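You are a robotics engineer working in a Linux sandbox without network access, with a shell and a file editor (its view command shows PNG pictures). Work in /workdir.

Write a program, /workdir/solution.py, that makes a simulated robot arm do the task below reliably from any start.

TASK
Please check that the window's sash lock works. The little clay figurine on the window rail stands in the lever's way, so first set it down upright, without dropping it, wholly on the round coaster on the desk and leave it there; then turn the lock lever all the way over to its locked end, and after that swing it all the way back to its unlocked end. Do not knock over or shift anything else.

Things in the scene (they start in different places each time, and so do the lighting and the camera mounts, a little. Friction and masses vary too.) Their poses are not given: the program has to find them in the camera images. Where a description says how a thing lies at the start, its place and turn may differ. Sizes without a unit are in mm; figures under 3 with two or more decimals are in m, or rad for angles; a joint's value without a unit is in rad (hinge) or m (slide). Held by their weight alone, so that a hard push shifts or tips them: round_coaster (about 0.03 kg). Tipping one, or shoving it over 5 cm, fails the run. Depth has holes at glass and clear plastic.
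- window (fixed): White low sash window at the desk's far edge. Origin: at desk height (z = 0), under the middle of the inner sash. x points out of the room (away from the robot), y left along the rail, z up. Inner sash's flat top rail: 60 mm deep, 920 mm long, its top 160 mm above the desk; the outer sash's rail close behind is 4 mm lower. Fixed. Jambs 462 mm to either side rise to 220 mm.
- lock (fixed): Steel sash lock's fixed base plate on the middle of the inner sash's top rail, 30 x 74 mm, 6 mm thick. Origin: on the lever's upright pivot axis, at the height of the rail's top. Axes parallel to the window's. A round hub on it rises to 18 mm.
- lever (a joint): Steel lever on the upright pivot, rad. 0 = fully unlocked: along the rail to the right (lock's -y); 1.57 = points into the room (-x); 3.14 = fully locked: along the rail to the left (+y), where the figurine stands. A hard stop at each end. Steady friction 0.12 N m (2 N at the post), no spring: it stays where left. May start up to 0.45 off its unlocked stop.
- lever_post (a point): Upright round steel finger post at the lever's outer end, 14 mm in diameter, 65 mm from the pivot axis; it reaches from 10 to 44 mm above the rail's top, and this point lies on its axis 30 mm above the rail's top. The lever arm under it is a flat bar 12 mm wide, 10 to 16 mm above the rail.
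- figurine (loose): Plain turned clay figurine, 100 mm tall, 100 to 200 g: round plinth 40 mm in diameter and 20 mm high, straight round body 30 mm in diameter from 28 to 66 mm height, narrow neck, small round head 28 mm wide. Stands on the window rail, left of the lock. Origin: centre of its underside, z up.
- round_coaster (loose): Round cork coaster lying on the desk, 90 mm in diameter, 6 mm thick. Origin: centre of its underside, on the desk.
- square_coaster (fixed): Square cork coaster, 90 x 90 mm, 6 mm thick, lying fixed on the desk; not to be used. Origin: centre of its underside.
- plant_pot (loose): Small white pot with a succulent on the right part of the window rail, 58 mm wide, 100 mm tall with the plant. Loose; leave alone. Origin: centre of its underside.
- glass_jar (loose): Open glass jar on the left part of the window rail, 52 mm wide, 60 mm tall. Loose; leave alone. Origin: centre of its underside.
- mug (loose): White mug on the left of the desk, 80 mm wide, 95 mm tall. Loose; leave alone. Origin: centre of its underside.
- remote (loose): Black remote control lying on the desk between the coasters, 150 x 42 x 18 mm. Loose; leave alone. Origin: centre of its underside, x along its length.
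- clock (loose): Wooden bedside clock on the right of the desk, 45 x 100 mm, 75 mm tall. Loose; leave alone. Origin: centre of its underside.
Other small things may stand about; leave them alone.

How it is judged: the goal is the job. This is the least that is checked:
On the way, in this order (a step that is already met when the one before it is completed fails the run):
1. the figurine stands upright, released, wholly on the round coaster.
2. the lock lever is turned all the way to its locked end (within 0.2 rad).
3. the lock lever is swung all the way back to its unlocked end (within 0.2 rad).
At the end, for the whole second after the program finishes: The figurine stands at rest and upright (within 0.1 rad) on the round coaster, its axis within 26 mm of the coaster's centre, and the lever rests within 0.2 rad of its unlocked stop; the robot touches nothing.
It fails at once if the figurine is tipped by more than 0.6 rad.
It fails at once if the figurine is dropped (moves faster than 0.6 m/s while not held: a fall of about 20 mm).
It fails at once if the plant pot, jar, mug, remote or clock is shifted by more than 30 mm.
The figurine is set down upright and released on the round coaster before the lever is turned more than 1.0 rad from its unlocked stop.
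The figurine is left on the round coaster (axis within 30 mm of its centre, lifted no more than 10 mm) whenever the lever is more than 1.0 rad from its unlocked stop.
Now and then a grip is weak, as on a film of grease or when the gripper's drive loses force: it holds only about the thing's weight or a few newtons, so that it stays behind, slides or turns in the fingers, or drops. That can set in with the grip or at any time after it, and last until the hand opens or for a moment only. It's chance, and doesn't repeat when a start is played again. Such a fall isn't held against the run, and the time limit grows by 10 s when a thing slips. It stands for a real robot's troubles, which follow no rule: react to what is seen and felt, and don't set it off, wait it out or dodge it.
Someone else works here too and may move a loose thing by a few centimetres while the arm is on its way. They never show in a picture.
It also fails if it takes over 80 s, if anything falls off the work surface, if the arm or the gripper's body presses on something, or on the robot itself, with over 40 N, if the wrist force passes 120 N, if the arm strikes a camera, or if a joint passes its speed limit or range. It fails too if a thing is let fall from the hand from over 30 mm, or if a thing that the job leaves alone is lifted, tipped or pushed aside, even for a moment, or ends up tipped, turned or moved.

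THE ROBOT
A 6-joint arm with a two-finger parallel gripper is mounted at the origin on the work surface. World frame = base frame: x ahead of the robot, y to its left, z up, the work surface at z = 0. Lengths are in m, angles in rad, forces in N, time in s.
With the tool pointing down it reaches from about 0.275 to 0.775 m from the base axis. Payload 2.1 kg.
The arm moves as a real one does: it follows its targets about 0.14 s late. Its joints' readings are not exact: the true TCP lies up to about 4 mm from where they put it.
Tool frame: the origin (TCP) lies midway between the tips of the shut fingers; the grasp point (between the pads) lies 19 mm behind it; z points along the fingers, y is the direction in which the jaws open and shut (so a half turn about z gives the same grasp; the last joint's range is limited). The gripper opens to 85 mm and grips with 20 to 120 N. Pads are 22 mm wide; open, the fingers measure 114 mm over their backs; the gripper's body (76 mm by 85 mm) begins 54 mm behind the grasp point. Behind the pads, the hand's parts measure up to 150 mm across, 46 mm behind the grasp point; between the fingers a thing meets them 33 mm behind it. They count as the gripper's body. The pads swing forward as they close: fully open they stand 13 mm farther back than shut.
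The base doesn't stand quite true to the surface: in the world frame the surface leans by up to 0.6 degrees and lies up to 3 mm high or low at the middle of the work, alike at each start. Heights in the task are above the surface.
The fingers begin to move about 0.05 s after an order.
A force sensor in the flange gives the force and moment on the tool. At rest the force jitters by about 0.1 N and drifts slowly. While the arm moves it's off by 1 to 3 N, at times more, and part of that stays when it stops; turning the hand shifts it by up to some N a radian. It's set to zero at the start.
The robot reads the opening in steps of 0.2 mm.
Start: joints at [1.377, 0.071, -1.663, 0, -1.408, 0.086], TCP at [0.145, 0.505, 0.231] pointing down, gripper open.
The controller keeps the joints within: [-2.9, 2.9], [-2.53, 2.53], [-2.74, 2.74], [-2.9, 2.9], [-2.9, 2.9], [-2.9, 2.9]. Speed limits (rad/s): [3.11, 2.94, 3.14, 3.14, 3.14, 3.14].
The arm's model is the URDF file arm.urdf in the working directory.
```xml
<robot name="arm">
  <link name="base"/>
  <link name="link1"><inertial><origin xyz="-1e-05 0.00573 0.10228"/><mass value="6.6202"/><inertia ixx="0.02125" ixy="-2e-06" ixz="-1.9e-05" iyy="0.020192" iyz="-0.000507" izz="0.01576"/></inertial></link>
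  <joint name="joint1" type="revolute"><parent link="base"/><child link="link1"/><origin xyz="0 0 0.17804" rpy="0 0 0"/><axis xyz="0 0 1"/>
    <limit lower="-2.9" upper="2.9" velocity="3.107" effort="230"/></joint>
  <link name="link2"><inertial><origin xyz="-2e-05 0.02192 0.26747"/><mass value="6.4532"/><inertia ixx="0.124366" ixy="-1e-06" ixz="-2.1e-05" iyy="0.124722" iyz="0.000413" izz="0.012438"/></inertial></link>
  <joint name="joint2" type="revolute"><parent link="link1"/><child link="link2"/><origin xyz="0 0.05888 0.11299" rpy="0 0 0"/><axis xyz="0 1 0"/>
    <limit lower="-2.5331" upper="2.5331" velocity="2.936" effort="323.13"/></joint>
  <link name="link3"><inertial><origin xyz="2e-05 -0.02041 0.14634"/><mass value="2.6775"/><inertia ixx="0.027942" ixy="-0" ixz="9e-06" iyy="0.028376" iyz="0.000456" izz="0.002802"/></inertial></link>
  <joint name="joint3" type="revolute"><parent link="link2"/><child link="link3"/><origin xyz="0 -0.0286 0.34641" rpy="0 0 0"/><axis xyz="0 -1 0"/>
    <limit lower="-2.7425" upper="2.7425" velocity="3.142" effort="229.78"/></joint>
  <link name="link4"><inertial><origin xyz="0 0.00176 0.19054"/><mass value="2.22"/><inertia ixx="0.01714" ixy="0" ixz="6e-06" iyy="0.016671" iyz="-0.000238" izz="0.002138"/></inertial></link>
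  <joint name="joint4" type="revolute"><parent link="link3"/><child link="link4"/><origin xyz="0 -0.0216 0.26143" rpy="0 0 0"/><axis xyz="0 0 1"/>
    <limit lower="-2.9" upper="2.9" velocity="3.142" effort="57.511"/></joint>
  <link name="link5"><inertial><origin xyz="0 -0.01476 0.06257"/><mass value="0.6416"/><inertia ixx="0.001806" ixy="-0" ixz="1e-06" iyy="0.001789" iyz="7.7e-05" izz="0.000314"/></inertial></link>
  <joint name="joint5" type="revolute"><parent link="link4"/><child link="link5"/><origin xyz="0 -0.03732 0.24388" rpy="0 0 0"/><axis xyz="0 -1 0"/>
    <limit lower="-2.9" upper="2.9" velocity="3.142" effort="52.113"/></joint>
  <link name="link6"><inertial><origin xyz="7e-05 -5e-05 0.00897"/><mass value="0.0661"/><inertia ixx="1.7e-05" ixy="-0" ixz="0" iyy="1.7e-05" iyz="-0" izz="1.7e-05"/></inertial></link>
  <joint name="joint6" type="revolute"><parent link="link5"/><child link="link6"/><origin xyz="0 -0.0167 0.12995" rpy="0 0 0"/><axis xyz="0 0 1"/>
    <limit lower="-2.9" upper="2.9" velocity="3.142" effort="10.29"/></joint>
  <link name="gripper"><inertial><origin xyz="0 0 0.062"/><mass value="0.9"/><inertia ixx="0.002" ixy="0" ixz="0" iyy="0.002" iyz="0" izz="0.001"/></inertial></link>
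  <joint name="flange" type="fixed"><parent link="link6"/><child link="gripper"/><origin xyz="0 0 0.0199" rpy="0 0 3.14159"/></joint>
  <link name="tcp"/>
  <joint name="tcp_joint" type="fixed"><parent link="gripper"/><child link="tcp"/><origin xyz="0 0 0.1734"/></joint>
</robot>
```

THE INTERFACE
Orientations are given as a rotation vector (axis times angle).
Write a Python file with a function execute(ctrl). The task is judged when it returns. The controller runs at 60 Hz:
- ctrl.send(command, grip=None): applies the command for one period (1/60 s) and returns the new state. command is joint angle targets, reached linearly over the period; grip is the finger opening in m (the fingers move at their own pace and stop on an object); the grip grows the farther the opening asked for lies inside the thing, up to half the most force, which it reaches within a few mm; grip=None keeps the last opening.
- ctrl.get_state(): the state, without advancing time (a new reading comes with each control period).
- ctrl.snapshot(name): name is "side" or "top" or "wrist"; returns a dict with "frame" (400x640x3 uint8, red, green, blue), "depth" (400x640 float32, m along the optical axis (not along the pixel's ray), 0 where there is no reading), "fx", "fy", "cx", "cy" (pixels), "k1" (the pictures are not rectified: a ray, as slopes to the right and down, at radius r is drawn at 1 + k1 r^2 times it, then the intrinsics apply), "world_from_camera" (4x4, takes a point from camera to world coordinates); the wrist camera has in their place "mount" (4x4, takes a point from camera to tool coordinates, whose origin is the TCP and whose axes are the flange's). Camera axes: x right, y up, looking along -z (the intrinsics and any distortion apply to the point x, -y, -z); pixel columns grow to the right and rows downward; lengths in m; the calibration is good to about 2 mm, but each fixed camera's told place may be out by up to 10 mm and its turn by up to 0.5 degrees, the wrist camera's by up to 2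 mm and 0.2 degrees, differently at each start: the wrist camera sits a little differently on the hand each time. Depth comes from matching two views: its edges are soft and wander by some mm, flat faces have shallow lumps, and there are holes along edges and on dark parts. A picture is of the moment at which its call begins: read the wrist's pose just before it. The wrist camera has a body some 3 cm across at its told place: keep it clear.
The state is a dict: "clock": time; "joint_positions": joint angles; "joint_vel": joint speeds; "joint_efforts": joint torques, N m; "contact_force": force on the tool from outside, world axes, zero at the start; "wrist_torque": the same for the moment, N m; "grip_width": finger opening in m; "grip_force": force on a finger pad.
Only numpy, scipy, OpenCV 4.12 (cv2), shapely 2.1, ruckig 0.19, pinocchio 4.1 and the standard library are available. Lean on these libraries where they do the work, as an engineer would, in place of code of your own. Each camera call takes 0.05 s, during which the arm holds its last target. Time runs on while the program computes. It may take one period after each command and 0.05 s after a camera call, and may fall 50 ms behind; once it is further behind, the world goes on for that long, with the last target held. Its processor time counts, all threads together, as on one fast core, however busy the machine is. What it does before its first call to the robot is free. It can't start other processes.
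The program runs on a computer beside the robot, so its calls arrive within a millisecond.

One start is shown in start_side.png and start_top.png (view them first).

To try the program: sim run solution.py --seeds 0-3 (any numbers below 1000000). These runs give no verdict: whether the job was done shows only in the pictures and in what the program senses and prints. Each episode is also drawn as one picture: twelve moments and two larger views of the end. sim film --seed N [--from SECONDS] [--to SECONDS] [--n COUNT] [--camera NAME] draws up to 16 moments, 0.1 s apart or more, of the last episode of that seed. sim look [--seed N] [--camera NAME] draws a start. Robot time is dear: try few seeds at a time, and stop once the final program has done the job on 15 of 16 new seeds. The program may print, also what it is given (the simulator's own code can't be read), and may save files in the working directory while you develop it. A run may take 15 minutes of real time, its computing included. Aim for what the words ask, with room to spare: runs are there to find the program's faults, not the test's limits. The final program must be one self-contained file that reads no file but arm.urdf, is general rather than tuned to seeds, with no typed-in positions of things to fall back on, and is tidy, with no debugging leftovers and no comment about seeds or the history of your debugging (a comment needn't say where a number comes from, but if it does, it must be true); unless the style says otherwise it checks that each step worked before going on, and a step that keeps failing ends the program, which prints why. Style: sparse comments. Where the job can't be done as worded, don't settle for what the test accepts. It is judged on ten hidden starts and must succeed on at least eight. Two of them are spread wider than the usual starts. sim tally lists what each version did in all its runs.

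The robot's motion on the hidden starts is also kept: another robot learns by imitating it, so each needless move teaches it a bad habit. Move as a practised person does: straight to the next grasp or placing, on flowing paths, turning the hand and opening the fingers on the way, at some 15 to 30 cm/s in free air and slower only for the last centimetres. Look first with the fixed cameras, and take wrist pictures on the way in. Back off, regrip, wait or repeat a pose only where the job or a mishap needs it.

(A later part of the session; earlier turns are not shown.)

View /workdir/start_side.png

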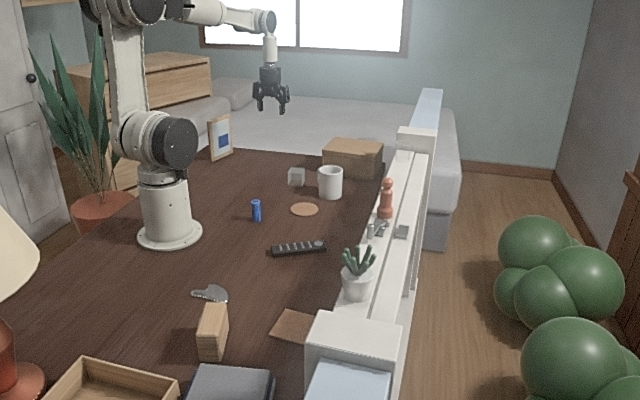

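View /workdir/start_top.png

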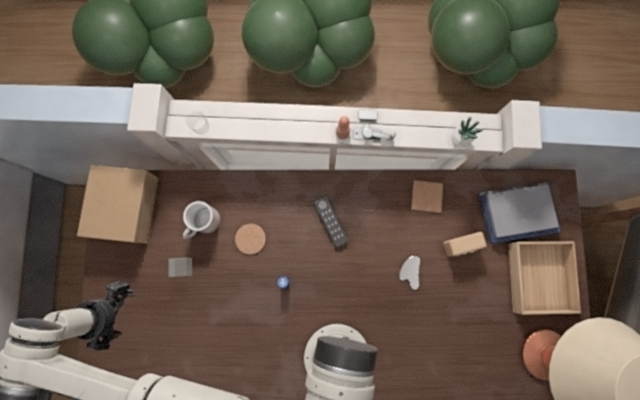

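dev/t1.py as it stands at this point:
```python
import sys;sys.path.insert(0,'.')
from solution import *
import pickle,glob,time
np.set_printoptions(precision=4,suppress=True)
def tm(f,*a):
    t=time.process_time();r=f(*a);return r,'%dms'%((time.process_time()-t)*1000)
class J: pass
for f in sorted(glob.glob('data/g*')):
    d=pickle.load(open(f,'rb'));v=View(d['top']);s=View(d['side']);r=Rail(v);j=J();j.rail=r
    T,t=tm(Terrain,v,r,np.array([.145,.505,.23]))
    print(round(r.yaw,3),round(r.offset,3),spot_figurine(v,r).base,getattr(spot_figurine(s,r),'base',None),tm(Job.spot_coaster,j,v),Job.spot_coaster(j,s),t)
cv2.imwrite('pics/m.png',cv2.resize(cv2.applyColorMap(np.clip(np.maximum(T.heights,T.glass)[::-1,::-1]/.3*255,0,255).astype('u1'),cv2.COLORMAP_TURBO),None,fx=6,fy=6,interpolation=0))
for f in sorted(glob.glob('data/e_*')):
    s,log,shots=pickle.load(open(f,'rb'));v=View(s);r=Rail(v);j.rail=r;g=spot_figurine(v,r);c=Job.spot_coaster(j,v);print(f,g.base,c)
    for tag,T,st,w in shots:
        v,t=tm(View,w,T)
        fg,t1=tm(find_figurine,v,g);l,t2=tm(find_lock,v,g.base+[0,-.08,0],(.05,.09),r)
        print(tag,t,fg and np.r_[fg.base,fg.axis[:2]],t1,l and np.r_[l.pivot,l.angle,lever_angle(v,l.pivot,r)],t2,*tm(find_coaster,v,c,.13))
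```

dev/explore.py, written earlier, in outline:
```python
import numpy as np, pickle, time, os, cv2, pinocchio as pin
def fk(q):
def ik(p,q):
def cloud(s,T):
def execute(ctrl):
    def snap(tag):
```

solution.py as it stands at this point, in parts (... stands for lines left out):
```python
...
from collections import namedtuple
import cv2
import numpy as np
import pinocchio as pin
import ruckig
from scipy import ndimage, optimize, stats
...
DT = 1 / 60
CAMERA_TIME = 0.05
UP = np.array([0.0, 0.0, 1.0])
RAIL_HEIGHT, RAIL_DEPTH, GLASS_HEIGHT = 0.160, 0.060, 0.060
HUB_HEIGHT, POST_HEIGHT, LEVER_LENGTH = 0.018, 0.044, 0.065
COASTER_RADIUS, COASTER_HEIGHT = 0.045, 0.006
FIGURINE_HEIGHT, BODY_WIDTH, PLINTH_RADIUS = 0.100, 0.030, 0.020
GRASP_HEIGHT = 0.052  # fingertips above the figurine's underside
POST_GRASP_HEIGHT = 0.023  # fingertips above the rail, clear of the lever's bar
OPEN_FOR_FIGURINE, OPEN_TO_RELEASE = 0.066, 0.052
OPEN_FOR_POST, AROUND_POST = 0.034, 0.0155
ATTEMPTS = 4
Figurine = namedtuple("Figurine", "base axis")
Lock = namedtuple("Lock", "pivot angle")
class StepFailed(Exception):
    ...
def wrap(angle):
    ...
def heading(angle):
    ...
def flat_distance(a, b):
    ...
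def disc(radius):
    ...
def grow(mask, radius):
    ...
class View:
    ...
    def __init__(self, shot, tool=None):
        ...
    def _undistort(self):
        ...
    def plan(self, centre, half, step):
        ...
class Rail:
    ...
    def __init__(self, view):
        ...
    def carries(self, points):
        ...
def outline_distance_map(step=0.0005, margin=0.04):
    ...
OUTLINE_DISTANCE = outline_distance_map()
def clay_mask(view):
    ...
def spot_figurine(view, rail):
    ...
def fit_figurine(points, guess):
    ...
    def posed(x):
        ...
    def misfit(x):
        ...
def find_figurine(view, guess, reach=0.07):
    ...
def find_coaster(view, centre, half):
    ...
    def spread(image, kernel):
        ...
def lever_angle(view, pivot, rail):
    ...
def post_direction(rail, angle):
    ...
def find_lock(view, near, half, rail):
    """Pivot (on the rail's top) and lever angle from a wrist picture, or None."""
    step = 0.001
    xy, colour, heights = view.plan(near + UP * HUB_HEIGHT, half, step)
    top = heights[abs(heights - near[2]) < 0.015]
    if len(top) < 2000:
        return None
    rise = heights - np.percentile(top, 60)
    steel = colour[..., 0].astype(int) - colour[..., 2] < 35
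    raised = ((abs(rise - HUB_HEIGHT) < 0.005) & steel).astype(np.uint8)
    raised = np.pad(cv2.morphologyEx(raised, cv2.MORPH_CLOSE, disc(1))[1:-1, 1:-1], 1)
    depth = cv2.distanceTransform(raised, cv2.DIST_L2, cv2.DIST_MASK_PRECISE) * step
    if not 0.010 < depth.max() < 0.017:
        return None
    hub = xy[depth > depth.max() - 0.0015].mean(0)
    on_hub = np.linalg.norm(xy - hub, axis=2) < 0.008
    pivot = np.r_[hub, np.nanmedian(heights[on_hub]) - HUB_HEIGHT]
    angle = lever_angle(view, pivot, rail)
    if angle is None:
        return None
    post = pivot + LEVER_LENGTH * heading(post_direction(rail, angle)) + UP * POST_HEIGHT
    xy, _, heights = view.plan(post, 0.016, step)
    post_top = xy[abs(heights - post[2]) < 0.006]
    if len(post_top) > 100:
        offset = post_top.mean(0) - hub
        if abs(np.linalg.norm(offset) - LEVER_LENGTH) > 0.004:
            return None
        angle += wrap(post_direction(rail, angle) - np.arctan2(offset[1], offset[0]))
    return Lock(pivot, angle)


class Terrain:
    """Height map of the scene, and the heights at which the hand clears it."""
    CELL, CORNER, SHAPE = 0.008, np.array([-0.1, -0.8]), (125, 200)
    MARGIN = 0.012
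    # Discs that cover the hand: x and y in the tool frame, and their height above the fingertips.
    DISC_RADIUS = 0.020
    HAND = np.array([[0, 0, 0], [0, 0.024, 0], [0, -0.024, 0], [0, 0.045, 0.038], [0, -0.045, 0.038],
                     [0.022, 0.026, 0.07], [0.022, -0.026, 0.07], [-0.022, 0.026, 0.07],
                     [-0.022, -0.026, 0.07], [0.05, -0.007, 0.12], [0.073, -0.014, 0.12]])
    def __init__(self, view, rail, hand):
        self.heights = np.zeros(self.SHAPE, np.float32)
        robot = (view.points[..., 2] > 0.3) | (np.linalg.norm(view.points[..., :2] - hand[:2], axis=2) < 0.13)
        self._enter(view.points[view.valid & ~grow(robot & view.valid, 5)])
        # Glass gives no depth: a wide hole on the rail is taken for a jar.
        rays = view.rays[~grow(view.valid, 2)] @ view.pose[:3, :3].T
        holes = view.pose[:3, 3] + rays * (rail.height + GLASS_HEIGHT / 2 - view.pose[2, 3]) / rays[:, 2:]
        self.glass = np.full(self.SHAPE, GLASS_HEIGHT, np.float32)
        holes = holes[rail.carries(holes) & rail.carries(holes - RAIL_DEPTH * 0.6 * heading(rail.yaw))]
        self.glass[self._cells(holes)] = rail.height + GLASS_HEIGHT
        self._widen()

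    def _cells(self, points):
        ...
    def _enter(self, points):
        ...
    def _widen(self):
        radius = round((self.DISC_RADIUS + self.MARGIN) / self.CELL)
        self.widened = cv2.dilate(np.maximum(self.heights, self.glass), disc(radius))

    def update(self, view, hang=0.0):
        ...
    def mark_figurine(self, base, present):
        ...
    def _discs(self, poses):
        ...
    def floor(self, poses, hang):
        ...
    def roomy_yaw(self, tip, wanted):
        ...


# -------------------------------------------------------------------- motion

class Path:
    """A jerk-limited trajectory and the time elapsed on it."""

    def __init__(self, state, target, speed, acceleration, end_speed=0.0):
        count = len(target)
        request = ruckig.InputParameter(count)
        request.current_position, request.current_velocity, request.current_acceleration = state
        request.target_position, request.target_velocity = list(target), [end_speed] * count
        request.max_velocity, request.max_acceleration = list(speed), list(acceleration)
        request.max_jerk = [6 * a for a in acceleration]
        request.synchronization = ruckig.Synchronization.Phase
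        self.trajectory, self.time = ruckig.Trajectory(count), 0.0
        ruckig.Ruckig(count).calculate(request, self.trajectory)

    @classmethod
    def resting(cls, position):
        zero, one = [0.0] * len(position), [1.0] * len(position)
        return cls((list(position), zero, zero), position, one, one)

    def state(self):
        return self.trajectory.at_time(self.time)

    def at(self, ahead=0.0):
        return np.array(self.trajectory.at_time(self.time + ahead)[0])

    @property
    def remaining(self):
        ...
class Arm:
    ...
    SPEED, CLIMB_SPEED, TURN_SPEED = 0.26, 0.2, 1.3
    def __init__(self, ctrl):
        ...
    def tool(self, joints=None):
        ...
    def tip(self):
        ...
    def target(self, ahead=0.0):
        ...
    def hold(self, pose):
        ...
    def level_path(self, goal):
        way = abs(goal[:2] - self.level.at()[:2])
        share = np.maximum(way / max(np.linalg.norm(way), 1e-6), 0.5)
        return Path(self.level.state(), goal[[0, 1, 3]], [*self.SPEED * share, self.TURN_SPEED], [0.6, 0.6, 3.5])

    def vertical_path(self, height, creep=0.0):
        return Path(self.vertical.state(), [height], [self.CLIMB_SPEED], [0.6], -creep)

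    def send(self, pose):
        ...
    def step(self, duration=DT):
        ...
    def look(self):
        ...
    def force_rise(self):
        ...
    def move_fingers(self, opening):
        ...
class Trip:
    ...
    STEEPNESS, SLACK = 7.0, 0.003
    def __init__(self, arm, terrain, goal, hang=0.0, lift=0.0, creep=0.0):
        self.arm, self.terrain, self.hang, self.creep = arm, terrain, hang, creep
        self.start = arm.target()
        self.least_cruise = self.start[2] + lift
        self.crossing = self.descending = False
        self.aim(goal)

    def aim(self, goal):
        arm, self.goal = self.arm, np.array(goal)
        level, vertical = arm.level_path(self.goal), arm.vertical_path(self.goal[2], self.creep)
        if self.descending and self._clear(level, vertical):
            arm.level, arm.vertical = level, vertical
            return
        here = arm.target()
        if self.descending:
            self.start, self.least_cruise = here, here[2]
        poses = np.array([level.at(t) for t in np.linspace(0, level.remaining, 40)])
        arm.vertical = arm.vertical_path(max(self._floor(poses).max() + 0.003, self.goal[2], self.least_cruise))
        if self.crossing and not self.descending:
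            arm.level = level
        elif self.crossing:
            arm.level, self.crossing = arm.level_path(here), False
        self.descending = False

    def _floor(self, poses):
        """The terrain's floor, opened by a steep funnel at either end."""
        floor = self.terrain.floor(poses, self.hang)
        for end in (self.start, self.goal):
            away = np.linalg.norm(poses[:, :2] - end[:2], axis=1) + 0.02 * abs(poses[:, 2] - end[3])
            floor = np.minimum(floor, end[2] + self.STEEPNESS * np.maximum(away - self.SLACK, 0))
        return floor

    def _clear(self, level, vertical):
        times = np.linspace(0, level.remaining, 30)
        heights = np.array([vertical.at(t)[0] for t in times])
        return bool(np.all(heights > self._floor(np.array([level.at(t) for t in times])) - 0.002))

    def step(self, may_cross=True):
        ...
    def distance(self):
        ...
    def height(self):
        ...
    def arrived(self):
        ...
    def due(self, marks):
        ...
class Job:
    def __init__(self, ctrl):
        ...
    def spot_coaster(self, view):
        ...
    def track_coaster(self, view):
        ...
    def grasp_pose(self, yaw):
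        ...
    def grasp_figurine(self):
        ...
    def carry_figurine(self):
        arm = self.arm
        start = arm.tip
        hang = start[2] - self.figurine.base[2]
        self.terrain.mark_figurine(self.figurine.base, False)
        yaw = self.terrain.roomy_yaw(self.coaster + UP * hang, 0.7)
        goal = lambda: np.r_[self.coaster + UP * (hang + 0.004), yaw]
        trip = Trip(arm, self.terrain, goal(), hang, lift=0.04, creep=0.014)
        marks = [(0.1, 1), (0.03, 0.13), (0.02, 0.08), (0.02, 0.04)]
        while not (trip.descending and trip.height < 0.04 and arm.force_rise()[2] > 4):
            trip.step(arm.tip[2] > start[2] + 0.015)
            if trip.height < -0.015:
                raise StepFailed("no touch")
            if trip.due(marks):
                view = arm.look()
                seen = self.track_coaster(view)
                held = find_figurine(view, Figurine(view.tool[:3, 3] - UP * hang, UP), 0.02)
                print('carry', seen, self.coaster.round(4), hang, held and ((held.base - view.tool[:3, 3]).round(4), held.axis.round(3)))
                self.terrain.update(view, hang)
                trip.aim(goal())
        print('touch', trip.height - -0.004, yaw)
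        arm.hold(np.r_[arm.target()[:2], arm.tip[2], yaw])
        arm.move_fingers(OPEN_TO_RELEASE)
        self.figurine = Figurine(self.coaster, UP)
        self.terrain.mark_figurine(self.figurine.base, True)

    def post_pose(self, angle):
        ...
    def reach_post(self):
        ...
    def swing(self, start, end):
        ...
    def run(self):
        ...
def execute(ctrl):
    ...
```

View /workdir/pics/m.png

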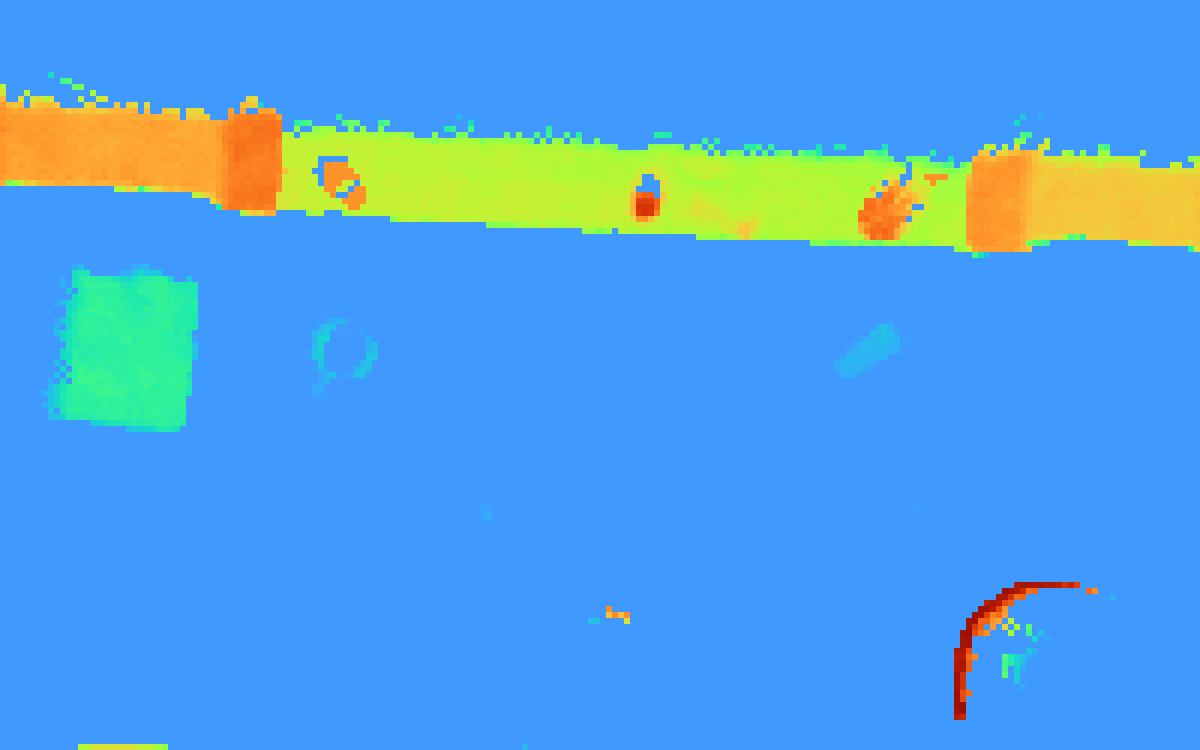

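```bash
cd /workdir; python3 - <<'E'
s=open('solution.py').read()
s=s.replace("""    hub = xy[depth > depth.max() - 0.0015].mean(0)
    on_hub = np.linalg.norm(xy - hub, axis=2) < 0.008
    pivot = np.r_[hub, np.nanmedian(heights[on_hub]) - HUB_HEIGHT]
""","""    hub = xy[depth > depth.max() - 0.0015].mean(0)
    hub_top = np.nanmedian(heights[np.linalg.norm(xy - hub, axis=2) < 0.008])
    # The hub's near wall is seen too, so its outline is centred a little below its top.
    sight = np.r_[hub, near[2] + HUB_HEIGHT] - view.pose[:3, 3]
    hub = (view.pose[:3, 3] + sight * (hub_top - 0.0025 - view.pose[2, 3]) / sight[2])[:2]
    pivot = np.r_[hub, hub_top - HUB_HEIGHT]
""")
s=s.replace("view.plan(post, 0.016, step)","view.plan(post - UP * 0.002, 0.016, step)")
s=s.replace("self.glass = np.full(self.SHAPE, GLASS_HEIGHT, np.float32)","self.glass = np.zeros(self.SHAPE, np.float32)")
s=s.replace("cv2.dilate(np.maximum(self.heights, self.glass), disc(radius))","np.maximum(cv2.dilate(np.maximum(self.heights, self.glass), disc(radius)), self.LEAST_HEIGHT)")
s=s.replace("    MARGIN = 0.012\n","    MARGIN = 0.012\n    LEAST_HEIGHT = 0.095  # assumed everywhere, as depth misses thin rims and glass\n")
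open('solution.py','w').write(s)
E
OMP_NUM_THREADS=1 python3 dev/t1.py | tail -36 | cut -c60-120
cat > dev/tail.py <<'E'

# ---- logging
import pickle as _p, os as _o, hashlib as _h
_execute=execute
class _Rec:
    def __init__(s,c): s.c=c;s.log=[];s.shots=[]
    def send(s,q,grip=None):
        st=s.c.send(q,grip);s.log.append((np.array(q),grip,st));return st
    def get_state(s): return s.c.get_state()
    def snapshot(s,n):
        st=s.c.get_state();w=s.c.snapshot(n);s.shots.append((n,st,w));return w
def execute(ctrl):
    np.set_printoptions(precision=4,suppress=True,legacy='1.25')
    r=_Rec(ctrl)
    try: _execute(r)
    finally:
        name='data/r_%s.pkl'%_h.md5(r.shots[0][2]['world_from_camera'].tobytes()).hexdigest()[:4]
        t=np.array([l[2]['clock'] for l in r.log]);g=np.diff(t)
        w=np.array([l[2]['grip_width'] for l in r.log]);k=np.array([l[1]==0 for l in r.log])
        print(name,'gaps',[(round(t[i],2),round(g[i],3)) for i in np.flatnonzero(g>0.02) if abs(g[i]-.0667)>.003],'min held width',w[k].min() if k.any() else None)
        _p.dump((r.log,r.shots),open(name,'wb'))
E
cat > dev/go.sh <<'E'
cat solution.py dev/tail.py > dev/logged.py; sim run dev/logged.py --seeds $1
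E
sh dev/go.sh 0-1
```

```text
]

034 0.0347 0.1631 0.2908 0.2995] 8ms [0.36   0.2573 0.0089] 1
3 0.0349 0.1633 0.2621 0.2683] 9ms None 15ms
2 0.0357 0.1633 0.2747 0.2774] 11ms None 16ms
.0354 0.1634 0.2494 0.2388] 9ms None 15ms
1 0.0347 0.1631 0.2668 0.2725] 8ms [0.3624 0.2576 0.0084] 17m
e 15ms
  0.0356 0.1632 0.2533 0.2545] 9ms [0.3584 0.2577 0.0085] 18m
]
 7ms [0.4403 0.171  0.0123] 16ms
232 0.0836 0.1657 0.1572 0.1623] 9ms [0.4417 0.1698 0.013 ] 1
5 0.0836 0.1665 0.1591 0.1544] 10ms [0.4419 0.1692 0.0133] 14
2 0.083  0.1659 0.1337 0.1314] 8ms [0.441  0.1697 0.0127] 15m
233 0.0827 0.1662 0.1297 0.1448] 9ms [0.441  0.1691 0.0128] 1
9 0.0815 0.1666 0.1195 0.1309] 9ms [0.4385 0.1648 0.0138] 15m
4436 0.1663 0.0117] 14ms
2 0.0815 0.1667 0.1269 0.1265] 9ms [0.4399 0.1668 0.0133] 15m
7]

 3ms [ 0.432  -0.2083  0.0062] 17ms
47 -0.0508  0.1634  0.3019  0.294 ] 9ms [ 0.4314 -0.2089  0.0
51 -0.0498  0.1637  0.2969  0.3114] 8ms [ 0.4316 -0.2075  0.0
5949 -0.0501  0.1636  0.2835  0.2951] 9ms [ 0.4299 -0.2102  0
48 -0.0504  0.1639  0.2863  0.2895] 10ms [ 0.43   -0.2093  0.

55 -0.0498  0.1641  0.2923  0.3173] 9ms [ 0.4312 -0.2081  0.0


 3ms [0.4755 0.2492 0.0135] 15ms
8 0.0211 0.1655 0.376  0.376 ] 9ms [0.4752 0.2489 0.0135] 15m
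1 0.0202 0.1652 0.3789 0.376 ] 8ms [0.472  0.2481 0.0131] 15m
119 0.0206 0.1653 0.3731 0.3715] 9ms [0.4743 0.2494 0.0132] 1
3 0.0194 0.1656 0.3654 0.3587] 9ms [0.474  0.2483 0.0133] 15m

9 0.0194 0.1657 0.3714 0.3774] 9ms [0.4723 0.2483 0.0133] 15m
seed 0: stopped at 80.00 s: out of time (80.0 s)
  peaks (forces smoothed over 0.04 s; joint_speed as a share of its limit): {'wrist_N': 11.58, 'joint_speed': 0.35}
  printed:
    {'height': 0.16469964385032654, 'offset': 0.5924943649176956, 'yaw': -0.06962790294567492} Figurine(base=array([0.6269, 0.1529, 0.1647], dtype=float32), axis=array([0., 0., 1.])) [0.4465 0.1688 0.0145]
    True Figurine(base=array([0.6271, 0.1561, 0.1665]), axis=array([ 0.0004, -0.006 ,  1.    ])) Lock(pivot=array([0.6229, 0.0823, 0.1657]), angle=0.13345312456043068)
    carry True [0.4415 0.1685 0.0129] 0.05275536535331099 (array([-0.0002, -0.0004, -0.0528]), array([ 0.004, -0.004,  1.   ]))
    carry True [0.4407 0.1679 0.0124] 0.05275536535331099 (array([ 0.0001, -0.0003, -0.0528]), array([ 0.003, -0.007,  1.   ]))
    carry True [0.4402 0.168  0.0123] 0.05275536535331099 (array([ 0.0003, -0.0004, -0.0529]), array([ 0.002, -0.004,  1.   ]))
    data/r_0b43.pkl gaps [] min held width 0.027251
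seed 1: stopped at 80.00 s: out of time (80.0 s)
  peaks (forces smoothed over 0.04 s; joint_speed as a share of its limit): {'wrist_N': 11.81, 'joint_speed': 0.45}
  printed:
    {'height': 0.16026563942432404, 'offset': 0.5744374339381457, 'yaw': 0.0669309635192365} Figurine(base=array([0.5903, 0.085 , 0.1603], dtype=float32), axis=array([0., 0., 1.])) [0.4665 0.2602 0.0119]
    True Figurine(base=array([0.608 , 0.0761, 0.1655]), axis=array([ 0.0013, -0.0024,  1.    ])) Lock(pivot=array([0.6129, 0.0213, 0.1653]), angle=0.3930716860345398)
    carry True [0.4782 0.2496 0.0132] 0.05270595857503485 (array([ 0.0002,  0.0012, -0.0529]), array([0.006, 0.004, 1.   ]))
    carry True [0.4772 0.2485 0.0129] 0.05270595857503485 (array([ 0.0005,  0.001 , -0.0528]), array([0.002, 0.001, 1.   ]))
    carry True [0.4772 0.2493 0.0126] 0.05270595857503485 (array([ 0.0004,  0.0012, -0.0528]), array([ 0.004, -0.   ,  1.   ]))
    data/r_0189.pkl gaps [] min held width 0.027251
seed 0 drawn, picture: /workdir/pics/film_18_0.png
seed 1 drawn, picture: /workdir/pics/film_18_1.png
2 run
```

```bash
cd /workdir; cat > dev/tr.py <<'E'
import sys;sys.path.insert(0,'dev')
from explore import *
np.set_printoptions(precision=1,suppress=True,linewidth=200)
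log,shots=pickle.load(open('data/r_%s.pkl'%sys.argv[1],'rb'))
a,b,k=float(sys.argv[2]),float(sys.argv[3]),int(sys.argv[4])
prev=None
for i,(q,g,st) in enumerate(log):
    T=fk(st['joint_positions']);C=fk(q)
    v=0 if prev is None else np.linalg.norm(T[:3,3]-prev[0])/(st['clock']-prev[1]);prev=(T[:3,3],st['clock'])
    if a<=st['clock']<=b and i%k==0: print('%.2f'%st['clock'],T[:3,3]*1000,'yaw %.2f v %.2f'%(np.arctan2(T[1,0],T[0,0]),v),'err',(C-T)[:3,3]*1000,'F',st['contact_force'],g,'%.1f %.1f'%(st['grip_width']*1000,st['grip_force']))
print([round(s[1]['clock'],2) for s in shots])
E
python3 dev/tr.py 0b43 0 9.5 5
```

```text
0.07 [144.9 504.6 231.3] yaw 1.29 v 0.00 err [ 0.  0. -0.] F [ 0.   0.1 -0.1] None 85.4 0.0
0.15 [144.9 504.6 231.3] yaw 1.29 v 0.00 err [ 0.6 -0.4  0.6] F [-0.   0.1 -0.1] None 85.4 0.0
0.23 [145.1 504.4 231.5] yaw 1.29 v 0.01 err [ 3.5 -2.6  3.4] F [-0.6  0.1 -0.6] None 85.4 0.0
0.32 [146.9 502.8 233.4] yaw 1.28 v 0.06 err [ 8.8 -6.   8.6] F [-0.8  0.5 -0.3] None 85.4 0.0
0.40 [152.1 498.8 238.4] yaw 1.27 v 0.13 err [ 14.9 -10.3  13.4] F [-1.1  0.5 -0.4] None 85.4 0.0
0.48 [161.4 492.3 246.8] yaw 1.24 v 0.20 err [ 20.6 -14.8  15.5] F [-0.1  0.4 -0.5] None 85.4 0.0
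0.57 [174.7 483.1 257.1] yaw 1.21 v 0.25 err [ 24.5 -18.1  14.3] F [ 0.2  1.1 -1.6] None 85.4 0.0
0.65 [190.7 471.9 267. ] yaw 1.16 v 0.27 err [ 26.  -19.7  10.2] F [0.4 1.1 0.3] None 85.4 0.0
0.73 [208.  459.9 275.1] yaw 1.11 v 0.27 err [ 26.2 -20.5   4.3] F [ 0.6 -0.6  0.2] None 85.4 0.0
0.82 [225.7 447.5 279.8] yaw 1.07 v 0.26 err [ 26.1 -20.8  -0.1] F [ 0.6 -0.4  0.8] None 85.4 0.0
0.90 [243.1 434.6 281.3] yaw 1.02 v 0.26 err [ 26.1 -20.6  -1.6] F [ 1.8 -1.1 -0.1] None 85.4 0.0
0.98 [260.6 421.6 281.6] yaw 0.97 v 0.26 err [ 26.1 -20.5  -1.9] F [ 2.2 -1.3 -0.8] None 85.4 0.0
1.07 [278.1 408.7 281.7] yaw 0.92 v 0.26 err [ 26.2 -20.4  -2. ] F [ 3.  -0.1 -0. ] None 85.4 0.0
1.15 [295.5 395.9 281.8] yaw 0.87 v 0.26 err [ 26.2 -20.3  -2.1] F [ 4.1 -1.2 -0.2] None 85.4 0.0
1.23 [312.8 382.7 281.6] yaw 0.82 v 0.26 err [ 26.4 -19.9  -1.9] F [ 3.9 -1.5 -0.5] None 85.4 0.0
1.32 [330.2 369.8 281.8] yaw 0.77 v 0.26 err [ 26.6 -19.7  -2.1] F [ 3.3 -1.9 -0.7] None 85.4 0.0
1.40 [347.6 357.  281.8] yaw 0.72 v 0.26 err [ 26.6 -19.7  -2.1] F [ 4.7 -1.1 -0.5] None 85.4 0.0
1.48 [365.1 344.2 281.8] yaw 0.67 v 0.26 err [ 26.6 -19.6  -2.1] F [ 5.3 -2.4  0.3] None 85.4 0.0
1.57 [382.6 331.3 281.8] yaw 0.62 v 0.26 err [ 26.7 -19.6  -2.1] F [ 4.8 -2.9 -0.1] None 85.4 0.0
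1.65 [400.1 318.6 281.8] yaw 0.57 v 0.26 err [ 26.7 -19.6  -2.1] F [ 6.  -2.6  0.5] None 85.4 0.0
1.73 [417.6 305.8 281.9] yaw 0.52 v 0.26 err [ 26.7 -19.6  -2.2] F [ 6.8 -3.2 -0.2] None 85.4 0.0
1.82 [435.  293.  281.9] yaw 0.47 v 0.26 err [ 26.7 -19.6  -2.2] F [ 6.2 -3.9 -0.8] None 85.4 0.0
1.90 [452.5 280.2 281.9] yaw 0.42 v 0.26 err [ 26.7 -19.5  -2.2] F [ 7.  -4.9 -0.1] None 85.4 0.0
1.98 [470.  267.4 281.9] yaw 0.37 v 0.26 err [ 26.8 -19.5  -2.2] F [ 6.8 -5.5 -0.1] None 85.4 0.0
2.07 [487.5 254.6 282. ] yaw 0.32 v 0.26 err [ 26.8 -19.4  -2.3] F [ 7.2 -6.1 -0.6] None 85.4 0.0
2.15 [504.9 241.8 282. ] yaw 0.27 v 0.26 err [ 26.8 -19.4  -2.3] F [ 6.6 -5.4 -0.5] None 85.4 0.0
2.28 [533.4 221.  282.2] yaw 0.19 v 0.27 err [ 26.3 -19.   -2.5] F [ 8.9 -6.2  0.6] 0.066 85.4 0.0
2.37 [550.2 208.5 282. ] yaw 0.15 v 0.25 err [ 27.4 -18.8  -1.7] F [ 6.8 -7.2 -0.7] 0.066 79.9 0.0
2.45 [567.7 196.2 282.6] yaw 0.10 v 0.26 err [ 26.8 -16.3  -1.1] F [ 7.5 -7.1 -0.5] 0.066 68.7 0.0
2.53 [585.2 184.9 283.4] yaw 0.06 v 0.24 err [ 23.6 -13.1  -2. ] F [ 6.2 -8.6  0.3] 0.066 66.0 0.0
2.67 [608.9 170.5 282.1] yaw 0.00 v 0.17 err [14.1 -9.9 -8. ] F [ 8.4 -8.6  0.1] 0.066 66.0 0.0
2.75 [618.1 163.3 277.7] yaw -0.03 v 0.14 err [  8.5  -6.3 -13.3] F [ 8.5 -8.8  0.1] 0.066 66.0 0.0
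2.88 [625.8 157.1 263.8] yaw -0.06 v 0.12 err [  1.3  -1.1 -19. ] F [  8.6 -10.3   0.7] 0.066 66.0 0.0
2.97 [626.9 156.4 252.5] yaw -0.07 v 0.14 err [  0.1  -0.5 -19.3] F [ 8.6 -9.3  0.7] 0.066 66.0 0.0
3.05 [626.5 156.3 240.5] yaw -0.07 v 0.14 err [  0.4  -0.4 -17.8] F [  8.4 -10.1   0.3] 0.066 66.0 0.0
3.18 [626.3 156.2 225.9] yaw -0.07 v 0.08 err [ 0.8 -0.4 -7. ] F [ 8.  -9.9 -0.5] 0.066 66.0 0.0
3.27 [626.5 156.3 221.4] yaw -0.07 v 0.04 err [ 0.6 -0.5 -2.8] F [ 8.3 -9.5  0.2] 0.066 66.0 0.0
3.35 [626.9 156.2 219.7] yaw -0.07 v 0.01 err [ 0.2 -0.5 -1.2] F [ 8.  -9.8  0.3] 0.0 66.0 0.0
3.43 [627.1 156.1 219.3] yaw -0.07 v 0.00 err [-0.  -0.3 -0.8] F [ 7.9 -9.6  0.1] 0.0 55.4 0.0
3.52 [627.2 156.  219.2] yaw -0.07 v 0.00 err [-0.1 -0.2 -0.6] F [ 7.7 -9.5  0.1] 0.0 42.8 0.0
3.60 [627.2 156.  219. ] yaw -0.07 v 0.00 err [-0.1 -0.2 -0.5] F [ 7.6 -7.8  1.9] 0.0 30.2 1.5
3.68 [627.3 155.9 219.3] yaw -0.07 v 0.00 err [-0.2 -0.2 -0.8] F [ 5.3 -9.3 11.2] 0.0 27.3 58.5
3.77 [627.3 155.9 219.3] yaw -0.07 v 0.00 err [-0.2 -0.2 -0.4] F [ 5.3 -9.4 11.3] 0.0 27.3 58.5
3.85 [627.3 155.9 219.3] yaw -0.07 v 0.00 err [-0.2 -0.2  2. ] F [ 5.9 -9.   9.2] 0.0 27.3 58.4
3.93 [626.9 155.8 219.7] yaw -0.07 v 0.02 err [ 0.2 -0.   7.7] F [ 7.7 -9.3 -2.3] 0.0 27.3 59.1
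4.02 [626.4 155.6 223. ] yaw -0.07 v 0.06 err [ 0.7  0.2 13.2] F [ 7.7 -8.9 -2.4] 0.0 27.3 59.1
4.10 [626.7 155.6 230.4] yaw -0.07 v 0.10 err [ 0.4  0.1 15. ] F [  8.3 -10.1  -2.4] 0.0 27.3 59.1
4.18 [627.1 155.8 239.9] yaw -0.07 v 0.12 err [-0.   0.  13.1] F [  8.3 -10.3  -2.1] 0.0 27.3 59.1
4.27 [627.4 155.8 248.8] yaw -0.07 v 0.10 err [-1.3  0.   8.5] F [  8.4 -10.   -1.5] 0.0 27.3 59.1
4.35 [627.  155.7 254.6] yaw -0.07 v 0.05 err [-4.7  0.4  3.9] F [ 8.4 -9.9 -1.9] 0.0 27.3 59.1
4.43 [624.7 155.5 257.2] yaw -0.06 v 0.05 err [-10.3   1.2   1.3] F [ 8.8 -9.2 -1.5] 0.0 27.3 59.1
4.52 [618.1 155.7 257.5] yaw -0.03 v 0.10 err [-15.8   1.9   0.1] F [ 9.  -9.2 -2. ] 0.0 27.3 59.1
4.60 [608.1 156.5 256.9] yaw 0.01 v 0.14 err [-22.    2.3  -3.1] F [ 9.5 -8.4 -1.4] 0.0 27.3 59.2
4.68 [594.4 157.6 254.7] yaw 0.07 v 0.19 err [-28.1   2.6  -8.9] F [ 8.6 -9.8 -0.5] 0.0 27.3 59.1
4.77 [576.9 159.  249.4] yaw 0.15 v 0.24 err [-32.    2.7 -15.6] F [ 7.6 -8.6 -0.6] 0.0 27.3 59.1
4.85 [556.8 160.6 240.2] yaw 0.23 v 0.28 err [-33.5   2.6 -21.7] F [ 8.3 -7.5 -1.5] 0.0 27.3 59.1
4.98 [522.2 163.4 217.8] yaw 0.38 v 0.33 err [-32.    2.3 -25.9] F [ 7.9 -5.3 -1.6] 0.0 27.3 59.1
5.07 [502.2 164.8 202.8] yaw 0.46 v 0.29 err [-28.8   1.5 -27. ] F [ 7.  -5.1 -2.4] 0.0 27.3 59.1
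5.15 [483.8 165.9 186.7] yaw 0.54 v 0.29 err [-23.1   0.4 -24.4] F [ 4.  -4.2 -2.7] 0.0 27.3 59.1
5.23 [468.6 166.2 171.9] yaw 0.60 v 0.23 err [-18.1  -0.  -21.3] F [ 5.7 -4.1 -2.1] 0.0 27.3 59.1
5.37 [452.9 166.  155.1] yaw 0.64 v 0.12 err [-5.7  0.  -9.1] F [ 5.  -3.  -1.7] 0.0 27.3 59.1
5.45 [449.  166.  149.9] yaw 0.64 v 0.05 err [ 0.6 -0.  -2.6] F [ 4.9 -3.1 -1.8] 0.0 27.3 59.1
5.58 [451.4 166.3 150. ] yaw 0.62 v 0.06 err [10.  -0.4  7.7] F [ 4.9 -3.1 -1.8] 0.0 27.3 59.1
5.67 [457.4 166.2 155. ] yaw 0.60 v 0.12 err [14.3 -0.4 13. ] F [ 5.8 -3.3 -1.8] 0.0 27.3 59.1
5.75 [466.7 166.1 163.4] yaw 0.58 v 0.16 err [15.  -0.4 15.2] F [ 5.8 -3.9 -1.8] 0.0 27.3 59.1
5.83 [476.7 165.9 173.2] yaw 0.55 v 0.17 err [12.6 -0.4 14.5] F [ 6.5 -4.1 -2.1] 0.0 27.3 59.1
5.92 [485.4 165.8 182.4] yaw 0.53 v 0.14 err [ 7.7 -0.3 10.8] F [ 7.  -4.4 -1.2] 0.0 27.3 59.1
6.00 [491.1 165.6 189.1] yaw 0.51 v 0.08 err [ 2.9 -0.2  5.9] F [ 7.5 -3.5 -1.1] 0.0 27.3 59.1
6.08 [493.3 165.4 192.8] yaw 0.50 v 0.03 err [ 0.7 -0.   2.5] F [ 6.6 -3.6 -2. ] 0.0 27.3 59.1
6.17 [493.7 165.3 194.2] yaw 0.50 v 0.01 err [0.3 0.  1. ] F [ 6.2 -4.1 -1.7] 0.0 27.3 59.1
6.25 [493.7 165.3 194.6] yaw 0.50 v 0.00 err [0.4 0.1 0.6] F [ 6.3 -4.2 -2. ] 0.0 27.3 59.1
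6.33 [493.7 165.3 194.9] yaw 0.50 v 0.00 err [0.3 0.  0.3] F [ 6.5 -4.2 -2. ] 0.0 27.3 59.1
6.42 [493.8 165.4 195. ] yaw 0.50 v 0.00 err [ 0.2 -0.   0.2] F [ 6.4 -4.1 -2.2] 0.0 27.3 59.1
6.50 [493.9 165.4 195.1] yaw 0.50 v 0.00 err [ 0.1 -0.   0.1] F [ 6.5 -4.  -1.9] 0.0 27.3 59.1
6.58 [493.9 165.4 195.2] yaw 0.50 v 0.00 err [ 0.1 -0.1 -0. ] F [ 6.5 -4.1 -1.8] 0.0 27.3 59.1
6.67 [494.  165.4 195.2] yaw 0.50 v 0.00 err [ 0.1 -0.1 -0. ] F [ 6.4 -4.2 -2.1] 0.0 27.3 59.1
6.75 [494.  165.4 195.3] yaw 0.50 v 0.00 err [ 0.  -0.  -0.1] F [ 6.5 -3.9 -1.7] 0.0 27.3 59.1
6.83 [494.  165.4 195.3] yaw 0.50 v 0.00 err [ 0.  -0.  -0.1] F [ 6.1 -3.9 -1.9] 0.0 27.3 59.1
6.92 [494.  165.4 195.3] yaw 0.50 v 0.00 err [-0.  -0.  -0.1] F [ 6.2 -4.1 -2. ] 0.0 27.3 59.1
7.00 [494.  165.4 195.3] yaw 0.50 v 0.00 err [-0.   0.  -0.1] F [ 6.3 -3.8 -2. ] 0.0 27.3 59.1
7.08 [494.  165.4 195.3] yaw 0.50 v 0.00 err [-0.   0.  -0.1] F [ 6.5 -4.1 -2.2] 0.0 27.3 59.1
7.17 [494.  165.4 195.3] yaw 0.50 v 0.00 err [-0.   0.  -0.1] F [ 6.3 -4.  -2. ] 0.0 27.3 59.1
7.25 [494.  165.4 195.3] yaw 0.50 v 0.00 err [-0.   0.  -0.1] F [ 6.2 -4.1 -2.1] 0.0 27.3 59.1
7.33 [494.1 165.4 195.3] yaw 0.50 v 0.00 err [-0.   0.  -0.1] F [ 6.2 -3.9 -2.1] 0.0 27.3 59.1
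7.42 [494.1 165.4 195.3] yaw 0.50 v 0.00 err [-0.   0.  -0.1] F [ 6.2 -4.  -2.2] 0.0 27.3 59.1
7.50 [494.  165.3 195.3] yaw 0.50 v 0.00 err [-0.   0.  -0.1] F [ 6.4 -4.2 -2. ] 0.0 27.3 59.1
7.58 [494.1 165.4 195.3] yaw 0.50 v 0.00 err [-0.   0.  -0.1] F [ 6.5 -4.  -2. ] 0.0 27.3 59.1
7.67 [494.  165.4 195.2] yaw 0.50 v 0.00 err [-0.  0. -0.] F [ 6.4 -3.9 -2.3] 0.0 27.3 59.1
7.75 [494.  165.4 195.2] yaw 0.50 v 0.00 err [-0.  0. -0.] F [ 6.3 -3.9 -2.2] 0.0 27.3 59.1
7.83 [494.  165.4 195.2] yaw 0.50 v 0.00 err [-0.  0. -0.] F [ 6.3 -4.  -1.9] 0.0 27.3 59.1
7.92 [494.  165.3 195.2] yaw 0.50 v 0.00 err [-0.  0. -0.] F [ 6.4 -3.7 -2. ] 0.0 27.3 59.1
8.00 [494.  165.4 195.2] yaw 0.50 v 0.00 err [-0.  0.  0.] F [ 6.5 -3.8 -2. ] 0.0 27.3 59.1
8.08 [494.  165.4 195.2] yaw 0.50 v 0.00 err [-0.  0.  0.] F [ 6.6 -4.  -2.1] 0.0 27.3 59.1
8.17 [494.  165.4 195.2] yaw 0.50 v 0.00 err [-0.  0.  0.] F [ 6.4 -3.9 -2. ] 0.0 27.3 59.1
8.25 [494.  165.4 195.2] yaw 0.50 v 0.00 err [-0.  0. -0.] F [ 6.5 -4.  -1.8] 0.0 27.3 59.1
8.33 [494.  165.4 195.2] yaw 0.50 v 0.00 err [-0.  0. -0.] F [ 6.5 -4.2 -2.1] 0.0 27.3 59.1
8.42 [494.  165.4 195.2] yaw 0.50 v 0.00 err [-0.  0.  0.] F [ 6.5 -3.9 -2.1] 0.0 27.3 59.1
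8.50 [494.  165.4 195.2] yaw 0.50 v 0.00 err [-0.  0. -0.] F [ 6.6 -3.8 -2.1] 0.0 27.3 59.1
8.58 [494.  165.3 195.2] yaw 0.50 v 0.00 err [0. 0. 0.] F [ 6.5 -3.7 -2. ] 0.0 27.3 59.1
8.67 [494.  165.4 195.2] yaw 0.50 v 0.00 err [-0.  0. -0.] F [ 6.4 -4.1 -2.1] 0.0 27.3 59.1
8.75 [494.  165.4 195.2] yaw 0.50 v 0.00 err [-0.  0. -0.] F [ 6.4 -4.  -2.2] 0.0 27.3 59.1
8.83 [494.  165.4 195.2] yaw 0.50 v 0.00 err [-0.  0.  0.] F [ 6.4 -4.  -2. ] 0.0 27.3 59.1
8.92 [494.  165.4 195.2] yaw 0.50 v 0.00 err [-0.  0. -0.] F [ 6.4 -4.  -2.1] 0.0 27.3 59.1
9.00 [494.  165.4 195.2] yaw 0.50 v 0.00 err [-0.  0. -0.] F [ 6.4 -3.9 -2.1] 0.0 27.3 59.1
9.08 [494.  165.4 195.2] yaw 0.50 v 0.00 err [-0.  0. -0.] F [ 6.3 -3.9 -2. ] 0.0 27.3 59.1
9.17 [494.  165.4 195.2] yaw 0.50 v 0.00 err [0. 0. 0.] F [ 6.4 -4.  -2. ] 0.0 27.3 59.1
9.25 [494.  165.4 195.2] yaw 0.50 v 0.00 err [-0.  0.  0.] F [ 6.4 -3.9 -1.9] 0.0 27.3 59.1
9.33 [494.  165.4 195.2] yaw 0.50 v 0.00 err [-0.  0. -0.] F [ 6.4 -3.9 -2. ] 0.0 27.3 59.1
9.42 [494.  165.4 195.2] yaw 0.50 v 0.00 err [-0.  0. -0.] F [ 6.5 -4.  -2.2] 0.0 27.3 59.1
9.50 [494.  165.4 195.2] yaw 0.50 v 0.00 err [-0.  0. -0.] F [ 6.3 -4.  -2.1] 0.0 27.3 59.1
[0.0, 2.22, 2.57, 2.77, 3.05, 4.92, 5.23, 5.5]
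```

```bash
cd /workdir; python3 - <<'E'
s=open('solution.py').read()
a=s.index("    def aim(self, goal):");b=s.index("    def _floor(self, poses):")
s=s[:a]+'''    def aim(self, goal):
        arm, self.goal = self.arm, np.array(goal)
        level, vertical = arm.level_path(self.goal), arm.vertical_path(self.goal[2], self.creep)
        if self.descending and self._clear(level, vertical, leeway=0.003):
            arm.level, arm.vertical = level, vertical
            return
        if self.descending:
            self.start = arm.target(0.2)
            self.least_cruise, self.descending = self.start[2], False
        poses = np.array([level.at(t) for t in np.linspace(0, level.remaining, 40)])
        arm.vertical = arm.vertical_path(max(self._floor(poses).max() + 0.003, self.goal[2], self.least_cruise))
        if self.crossing:
            self.crossing = self._clear(level, arm.vertical, leeway=0.003)
            arm.level = level if self.crossing else arm.level.halted()

'''+s[b:]
s=s.replace('''    def _floor(self, poses):
        """The terrain's floor, opened by a steep funnel at either end."""
        floor = self.terrain.floor(poses, self.hang)
''','''    def _floor(self, poses, leeway=0.0):
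        """The terrain's floor, opened by a steep funnel at either end."""
        floor = self.terrain.floor(poses, self.hang) - 3 * leeway
''')
s=s.replace("np.maximum(away - self.SLACK, 0)","np.maximum(away - self.SLACK - leeway, 0)")
s=s.replace("def _clear(self, level, vertical):","def _clear(self, level, vertical, leeway=0.0):")
s=s.replace("""        return bool(np.all(heights > self._floor(np.array([level.at(t) for t in times])) - 0.002))""","""        floor = self._floor(np.array([level.at(t) for t in times]), leeway)
        return bool(np.all(np.maximum(heights, min(self.start[2], self.goal[2])) > floor - 0.002))""")
s=s.replace("""        request.max_jerk = [6 * a for a in acceleration]
        request.synchronization = ruckig.Synchronization.Phase
""","""        request.max_jerk = [7 * a for a in acceleration]
        request.synchronization = ruckig.Synchronization.Phase
        if halt:
            request.control_interface = ruckig.ControlInterface.Velocity
        self.limits = speed, acceleration
""")
s=s.replace("acceleration, end_speed=0.0):","acceleration, end_speed=0.0, halt=False):")
s=s.replace("""    def state(self):
        return self.traj""","""    def halted(self):
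        return Path(self.state(), self.at(), *self.limits, halt=True)

    def state(self):
        return self.traj""")
s=s.replace("[0.6, 0.6, 3.5]","[0.7, 0.7, 4.0]").replace("[self.CLIMB_SPEED], [0.6]","[self.CLIMB_SPEED], [0.7]")
s=s.replace("""            trip.step(arm.tip[2] > start[2] + 0.015)
""","""            lifted = lifted or arm.tip[2] > start[2] + 0.004
            trip.step(lifted)
            if arm.state['clock'] > 20: raise StepFailed('stuck')
""").replace("""        marks = [(0.1, 1), (0.03, 0.13)""","""        lifted = False
        marks = [(0.1, 1), (0.03, 0.13)""")
open('solution.py','w').write(s)
E
sh dev/go.sh 0-3
```

```text
seed 0: ran (16.33 s, 0.08 s of it while the program computed)
  peaks (forces smoothed over 0.04 s; joint_speed as a share of its limit): {'wrist_N': 17.52, 'joint_speed': 0.59}
  printed:
    {'height': 0.16469964385032654, 'offset': 0.5924943649176956, 'yaw': -0.06962790294567492} Figurine(base=array([0.6269, 0.1529, 0.1647], dtype=float32), axis=array([0., 0., 1.])) [0.4465 0.1688 0.0145]
    True Figurine(base=array([0.6272, 0.1562, 0.1664]), axis=array([-0.0002, -0.008 ,  1.    ])) Lock(pivot=array([0.6229, 0.0822, 0.1656]), angle=0.13564783199926644)
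    carry True [0.4415 0.1687 0.0129] 0.052779760948486076 (array([-0.0001, -0.0006, -0.0527]), array([0.003, 0.   , 1.   ]))
    carry True [0.4399 0.1676 0.0125] 0.052779760948486076 (array([-0.0003, -0.0001, -0.0527]), array([ 0.006, -0.008,  1.   ]))
    carry True [0.4405 0.1679 0.0123] 0.052779760948486076 (array([ 0.0002, -0.0004, -0.0527]), array([ 0.001, -0.003,  1.   ]))
    carry True [0.44   0.1678 0.0121] 0.052779760948486076 (array([ 0.    , -0.0003, -0.0527]), array([ 0.003, -0.005,  1.   ]))
    touch -0.0007072536621086957 0.700000000000002
    lock Lock(pivot=array([0.6229, 0.0822, 0.1656]), angle=0.13564783199926644) Lock(pivot=array([0.623 , 0.082 , 0.1659]), angle=0.16985945147138404)
    lock Lock(pivot=array([0.623 , 0.082 , 0.1659]), angle=0.16985945147138404) Lock(pivot=array([0.6224, 0.0812, 0.1659]), angle=0.13414148844069906)
    swing 3.1583866339702933 5.7761904920692 3.148736641913896
    swing 0.13954944720000828 6.229037653485845 0.131689205428966
    Lock(pivot=array([0.6228, 0.0808, 0.166 ]), angle=0.12708458597110805)
    data/r_0b43.pkl gaps [] min held width 0.027251
seed 1: ran (17.79 s, 0.07 s of it while the program computed)
  peaks (forces smoothed over 0.04 s; joint_speed as a share of its limit): {'wrist_N': 15.3, 'joint_speed': 0.59}
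  printed:
    {'height': 0.16026563942432404, 'offset': 0.5744374339381457, 'yaw': 0.0669309635192365} Figurine(base=array([0.5903, 0.085 , 0.1603], dtype=float32), axis=array([0., 0., 1.])) [0.4665 0.2602 0.0119]
    True Figurine(base=array([0.6079, 0.0766, 0.1658]), axis=array([ 0.0012, -0.0085,  1.    ])) Lock(pivot=array([0.613 , 0.0211, 0.1651]), angle=0.3887042484660146)
    carry True [0.4778 0.2501 0.0133] 0.05272392655259142 (array([ 0.0004,  0.0012, -0.0531]), array([ 0.001, -0.001,  1.   ]))
    carry True [0.4773 0.2485 0.0129] 0.05272392655259142 (array([ 0.0005,  0.0013, -0.0531]), array([ 0.003, -0.003,  1.   ]))
    carry True [0.4771 0.2492 0.0126] 0.05272392655259142 (array([ 0.0008,  0.0013, -0.0532]), array([ 0.001, -0.003,  1.   ]))
    carry True [0.4772 0.2492 0.0125] 0.05272392655259142 (array([ 0.0005,  0.0011, -0.0531]), array([ 0.006, -0.   ,  1.   ]))
    touch 0.00015671776022657333 -0.6999999999999993
    lock Lock(pivot=array([0.613 , 0.0211, 0.1651]), angle=0.3887042484660146) Lock(pivot=array([0.611 , 0.0191, 0.165 ]), angle=0.40622357797328146)
    lock Lock(pivot=array([0.611 , 0.0191, 0.165 ]), angle=0.40622357797328146) Lock(pivot=array([0.6111, 0.0185, 0.1652]), angle=0.3843333045559918)
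    swing 3.1774605950791113 5.862899474337733 3.2085236171090297
    swing -0.02782548423027631 5.821007646053903 0.015020849012056026
    Lock(pivot=array([0.6107, 0.0174, 0.1653]), angle=0.0009279915048581167)
    data/r_0189.pkl gaps [] min held width 0.027251
seed 2: ran (18.62 s, 0.05 s of it while the program computed)
  peaks (forces smoothed over 0.04 s; joint_speed as a share of its limit): {'wrist_N': 16.37, 'joint_speed': 0.59}; upsets: ['round_coaster was moved 19 mm at 5.3 s']
  printed:
    {'height': 0.16498054563999176, 'offset': 0.5803921007353027, 'yaw': -0.05978900885220608} Figurine(base=array([0.6051, 0.1028, 0.165 ], dtype=float32), axis=array([0., 0., 1.])) [0.3674 0.2606 0.0151]
    True Figurine(base=array([0.6039, 0.1042, 0.1643]), axis=array([ 0.0012, -0.0057,  1.    ])) Lock(pivot=array([0.6031, 0.0358, 0.1635]), angle=0.2728341973063877)
    carry True [0.3577 0.2581 0.0095] 0.052779702390403416 (array([-0.    , -0.0002, -0.0525]), array([-0.001, -0.003,  1.   ]))
    carry True [0.374  0.2486 0.0098] 0.052779702390403416 (array([ 0.0001, -0.0006, -0.0527]), array([0.   , 0.004, 1.   ]))
    carry True [0.3739 0.2483 0.0098] 0.052779702390403416 (array([-0.0001, -0.0003, -0.0525]), array([ 0.001, -0.001,  1.   ]))
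    carry True [0.374  0.2483 0.0099] 0.052779702390403416 (array([-0.0001, -0.0003, -0.0528]), array([0.002, 0.001, 1.   ]))
    touch 0.0004273893870566335 0.700000000000002
    lock Lock(pivot=array([0.6031, 0.0358, 0.1635]), angle=0.2728341973063877) Lock(pivot=array([0.6038, 0.0345, 0.1634]), angle=0.2899604670638496)
    lock Lock(pivot=array([0.6038, 0.0345, 0.1634]), angle=0.2899604670638496) Lock(pivot=array([0.6039, 0.0342, 0.1634]), angle=0.2731347435923137)
    swing 3.151418333386782 5.412991515806084 3.133713759244767
    swing -0.015946728531437415 5.0522441241039004 -0.009191227289524928
    Lock(pivot=array([0.6043, 0.0341, 0.1633]), angle=-0.0019750222613597046)
    data/r_2def.pkl gaps [] min held width 0.02748
seed 3: ran (18.72 s, 0.08 s of it while the program computed)
  peaks (forces smoothed over 0.04 s; joint_speed as a share of its limit): {'wrist_N': 12.05, 'joint_speed': 0.59}; upsets: ['round_coaster was moved 25 mm at 5.1 s']
  printed:
    {'height': 0.16570153832435608, 'offset': 0.5627246464072249, 'yaw': 0.014635487899019979} Figurine(base=array([0.5866, 0.0017, 0.1657], dtype=float32), axis=array([0., 0., 1.])) [ 0.4309 -0.2169  0.013 ]
    True Figurine(base=array([0.5945, 0.0079, 0.1647]), axis=array([-0.0012, -0.0082,  1.    ])) Lock(pivot=array([ 0.5953, -0.0496,  0.1638]), angle=0.3046214238011187)
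    carry False [ 0.4309 -0.2169  0.013 ] 0.052840594728405105 (array([-0.0001, -0.0002, -0.0526]), array([0.   , 0.002, 1.   ]))
    carry True [ 0.4185 -0.1887  0.0081] 0.052840594728405105 (array([-0.0004, -0.0001, -0.0527]), array([0.004, 0.   , 1.   ]))
    carry True [ 0.4181 -0.189   0.0081] 0.052840594728405105 (array([-0.0002, -0.0005, -0.0526]), array([0.002, 0.006, 1.   ]))
    carry True [ 0.418  -0.1886  0.0082] 0.052840594728405105 (array([-0.0006, -0.0003, -0.0527]), array([0.01 , 0.002, 1.   ]))
    touch 0.00017601847032757897 0.700000000000002
    lock Lock(pivot=array([ 0.5953, -0.0496,  0.1638]), angle=0.3046214238011187) Lock(pivot=array([ 0.5936, -0.0498,  0.1638]), angle=0.3065438481035856)
    lock Lock(pivot=array([ 0.5936, -0.0498,  0.1638]), angle=0.3065438481035856) Lock(pivot=array([ 0.5943, -0.0496,  0.1639]), angle=0.3087362715944444)
    swing 3.1520079022220355 5.610564518527253 3.1344924346470204
    swing -0.004452919359291485 5.693409960644706 0.014635487899020028
    Lock(pivot=array([ 0.594 , -0.0502,  0.1639]), angle=0.011636163411535172)
    data/r_3024.pkl gaps [] min held width 0.027251
seed 0 drawn, picture: /workdir/pics/film_22_0.png
seed 1 drawn, picture: /workdir/pics/film_22_1.png
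seed 2 drawn, picture: /workdir/pics/film_22_2.png
seed 3 drawn, picture: /workdir/pics/film_22_3.png
4 run
```

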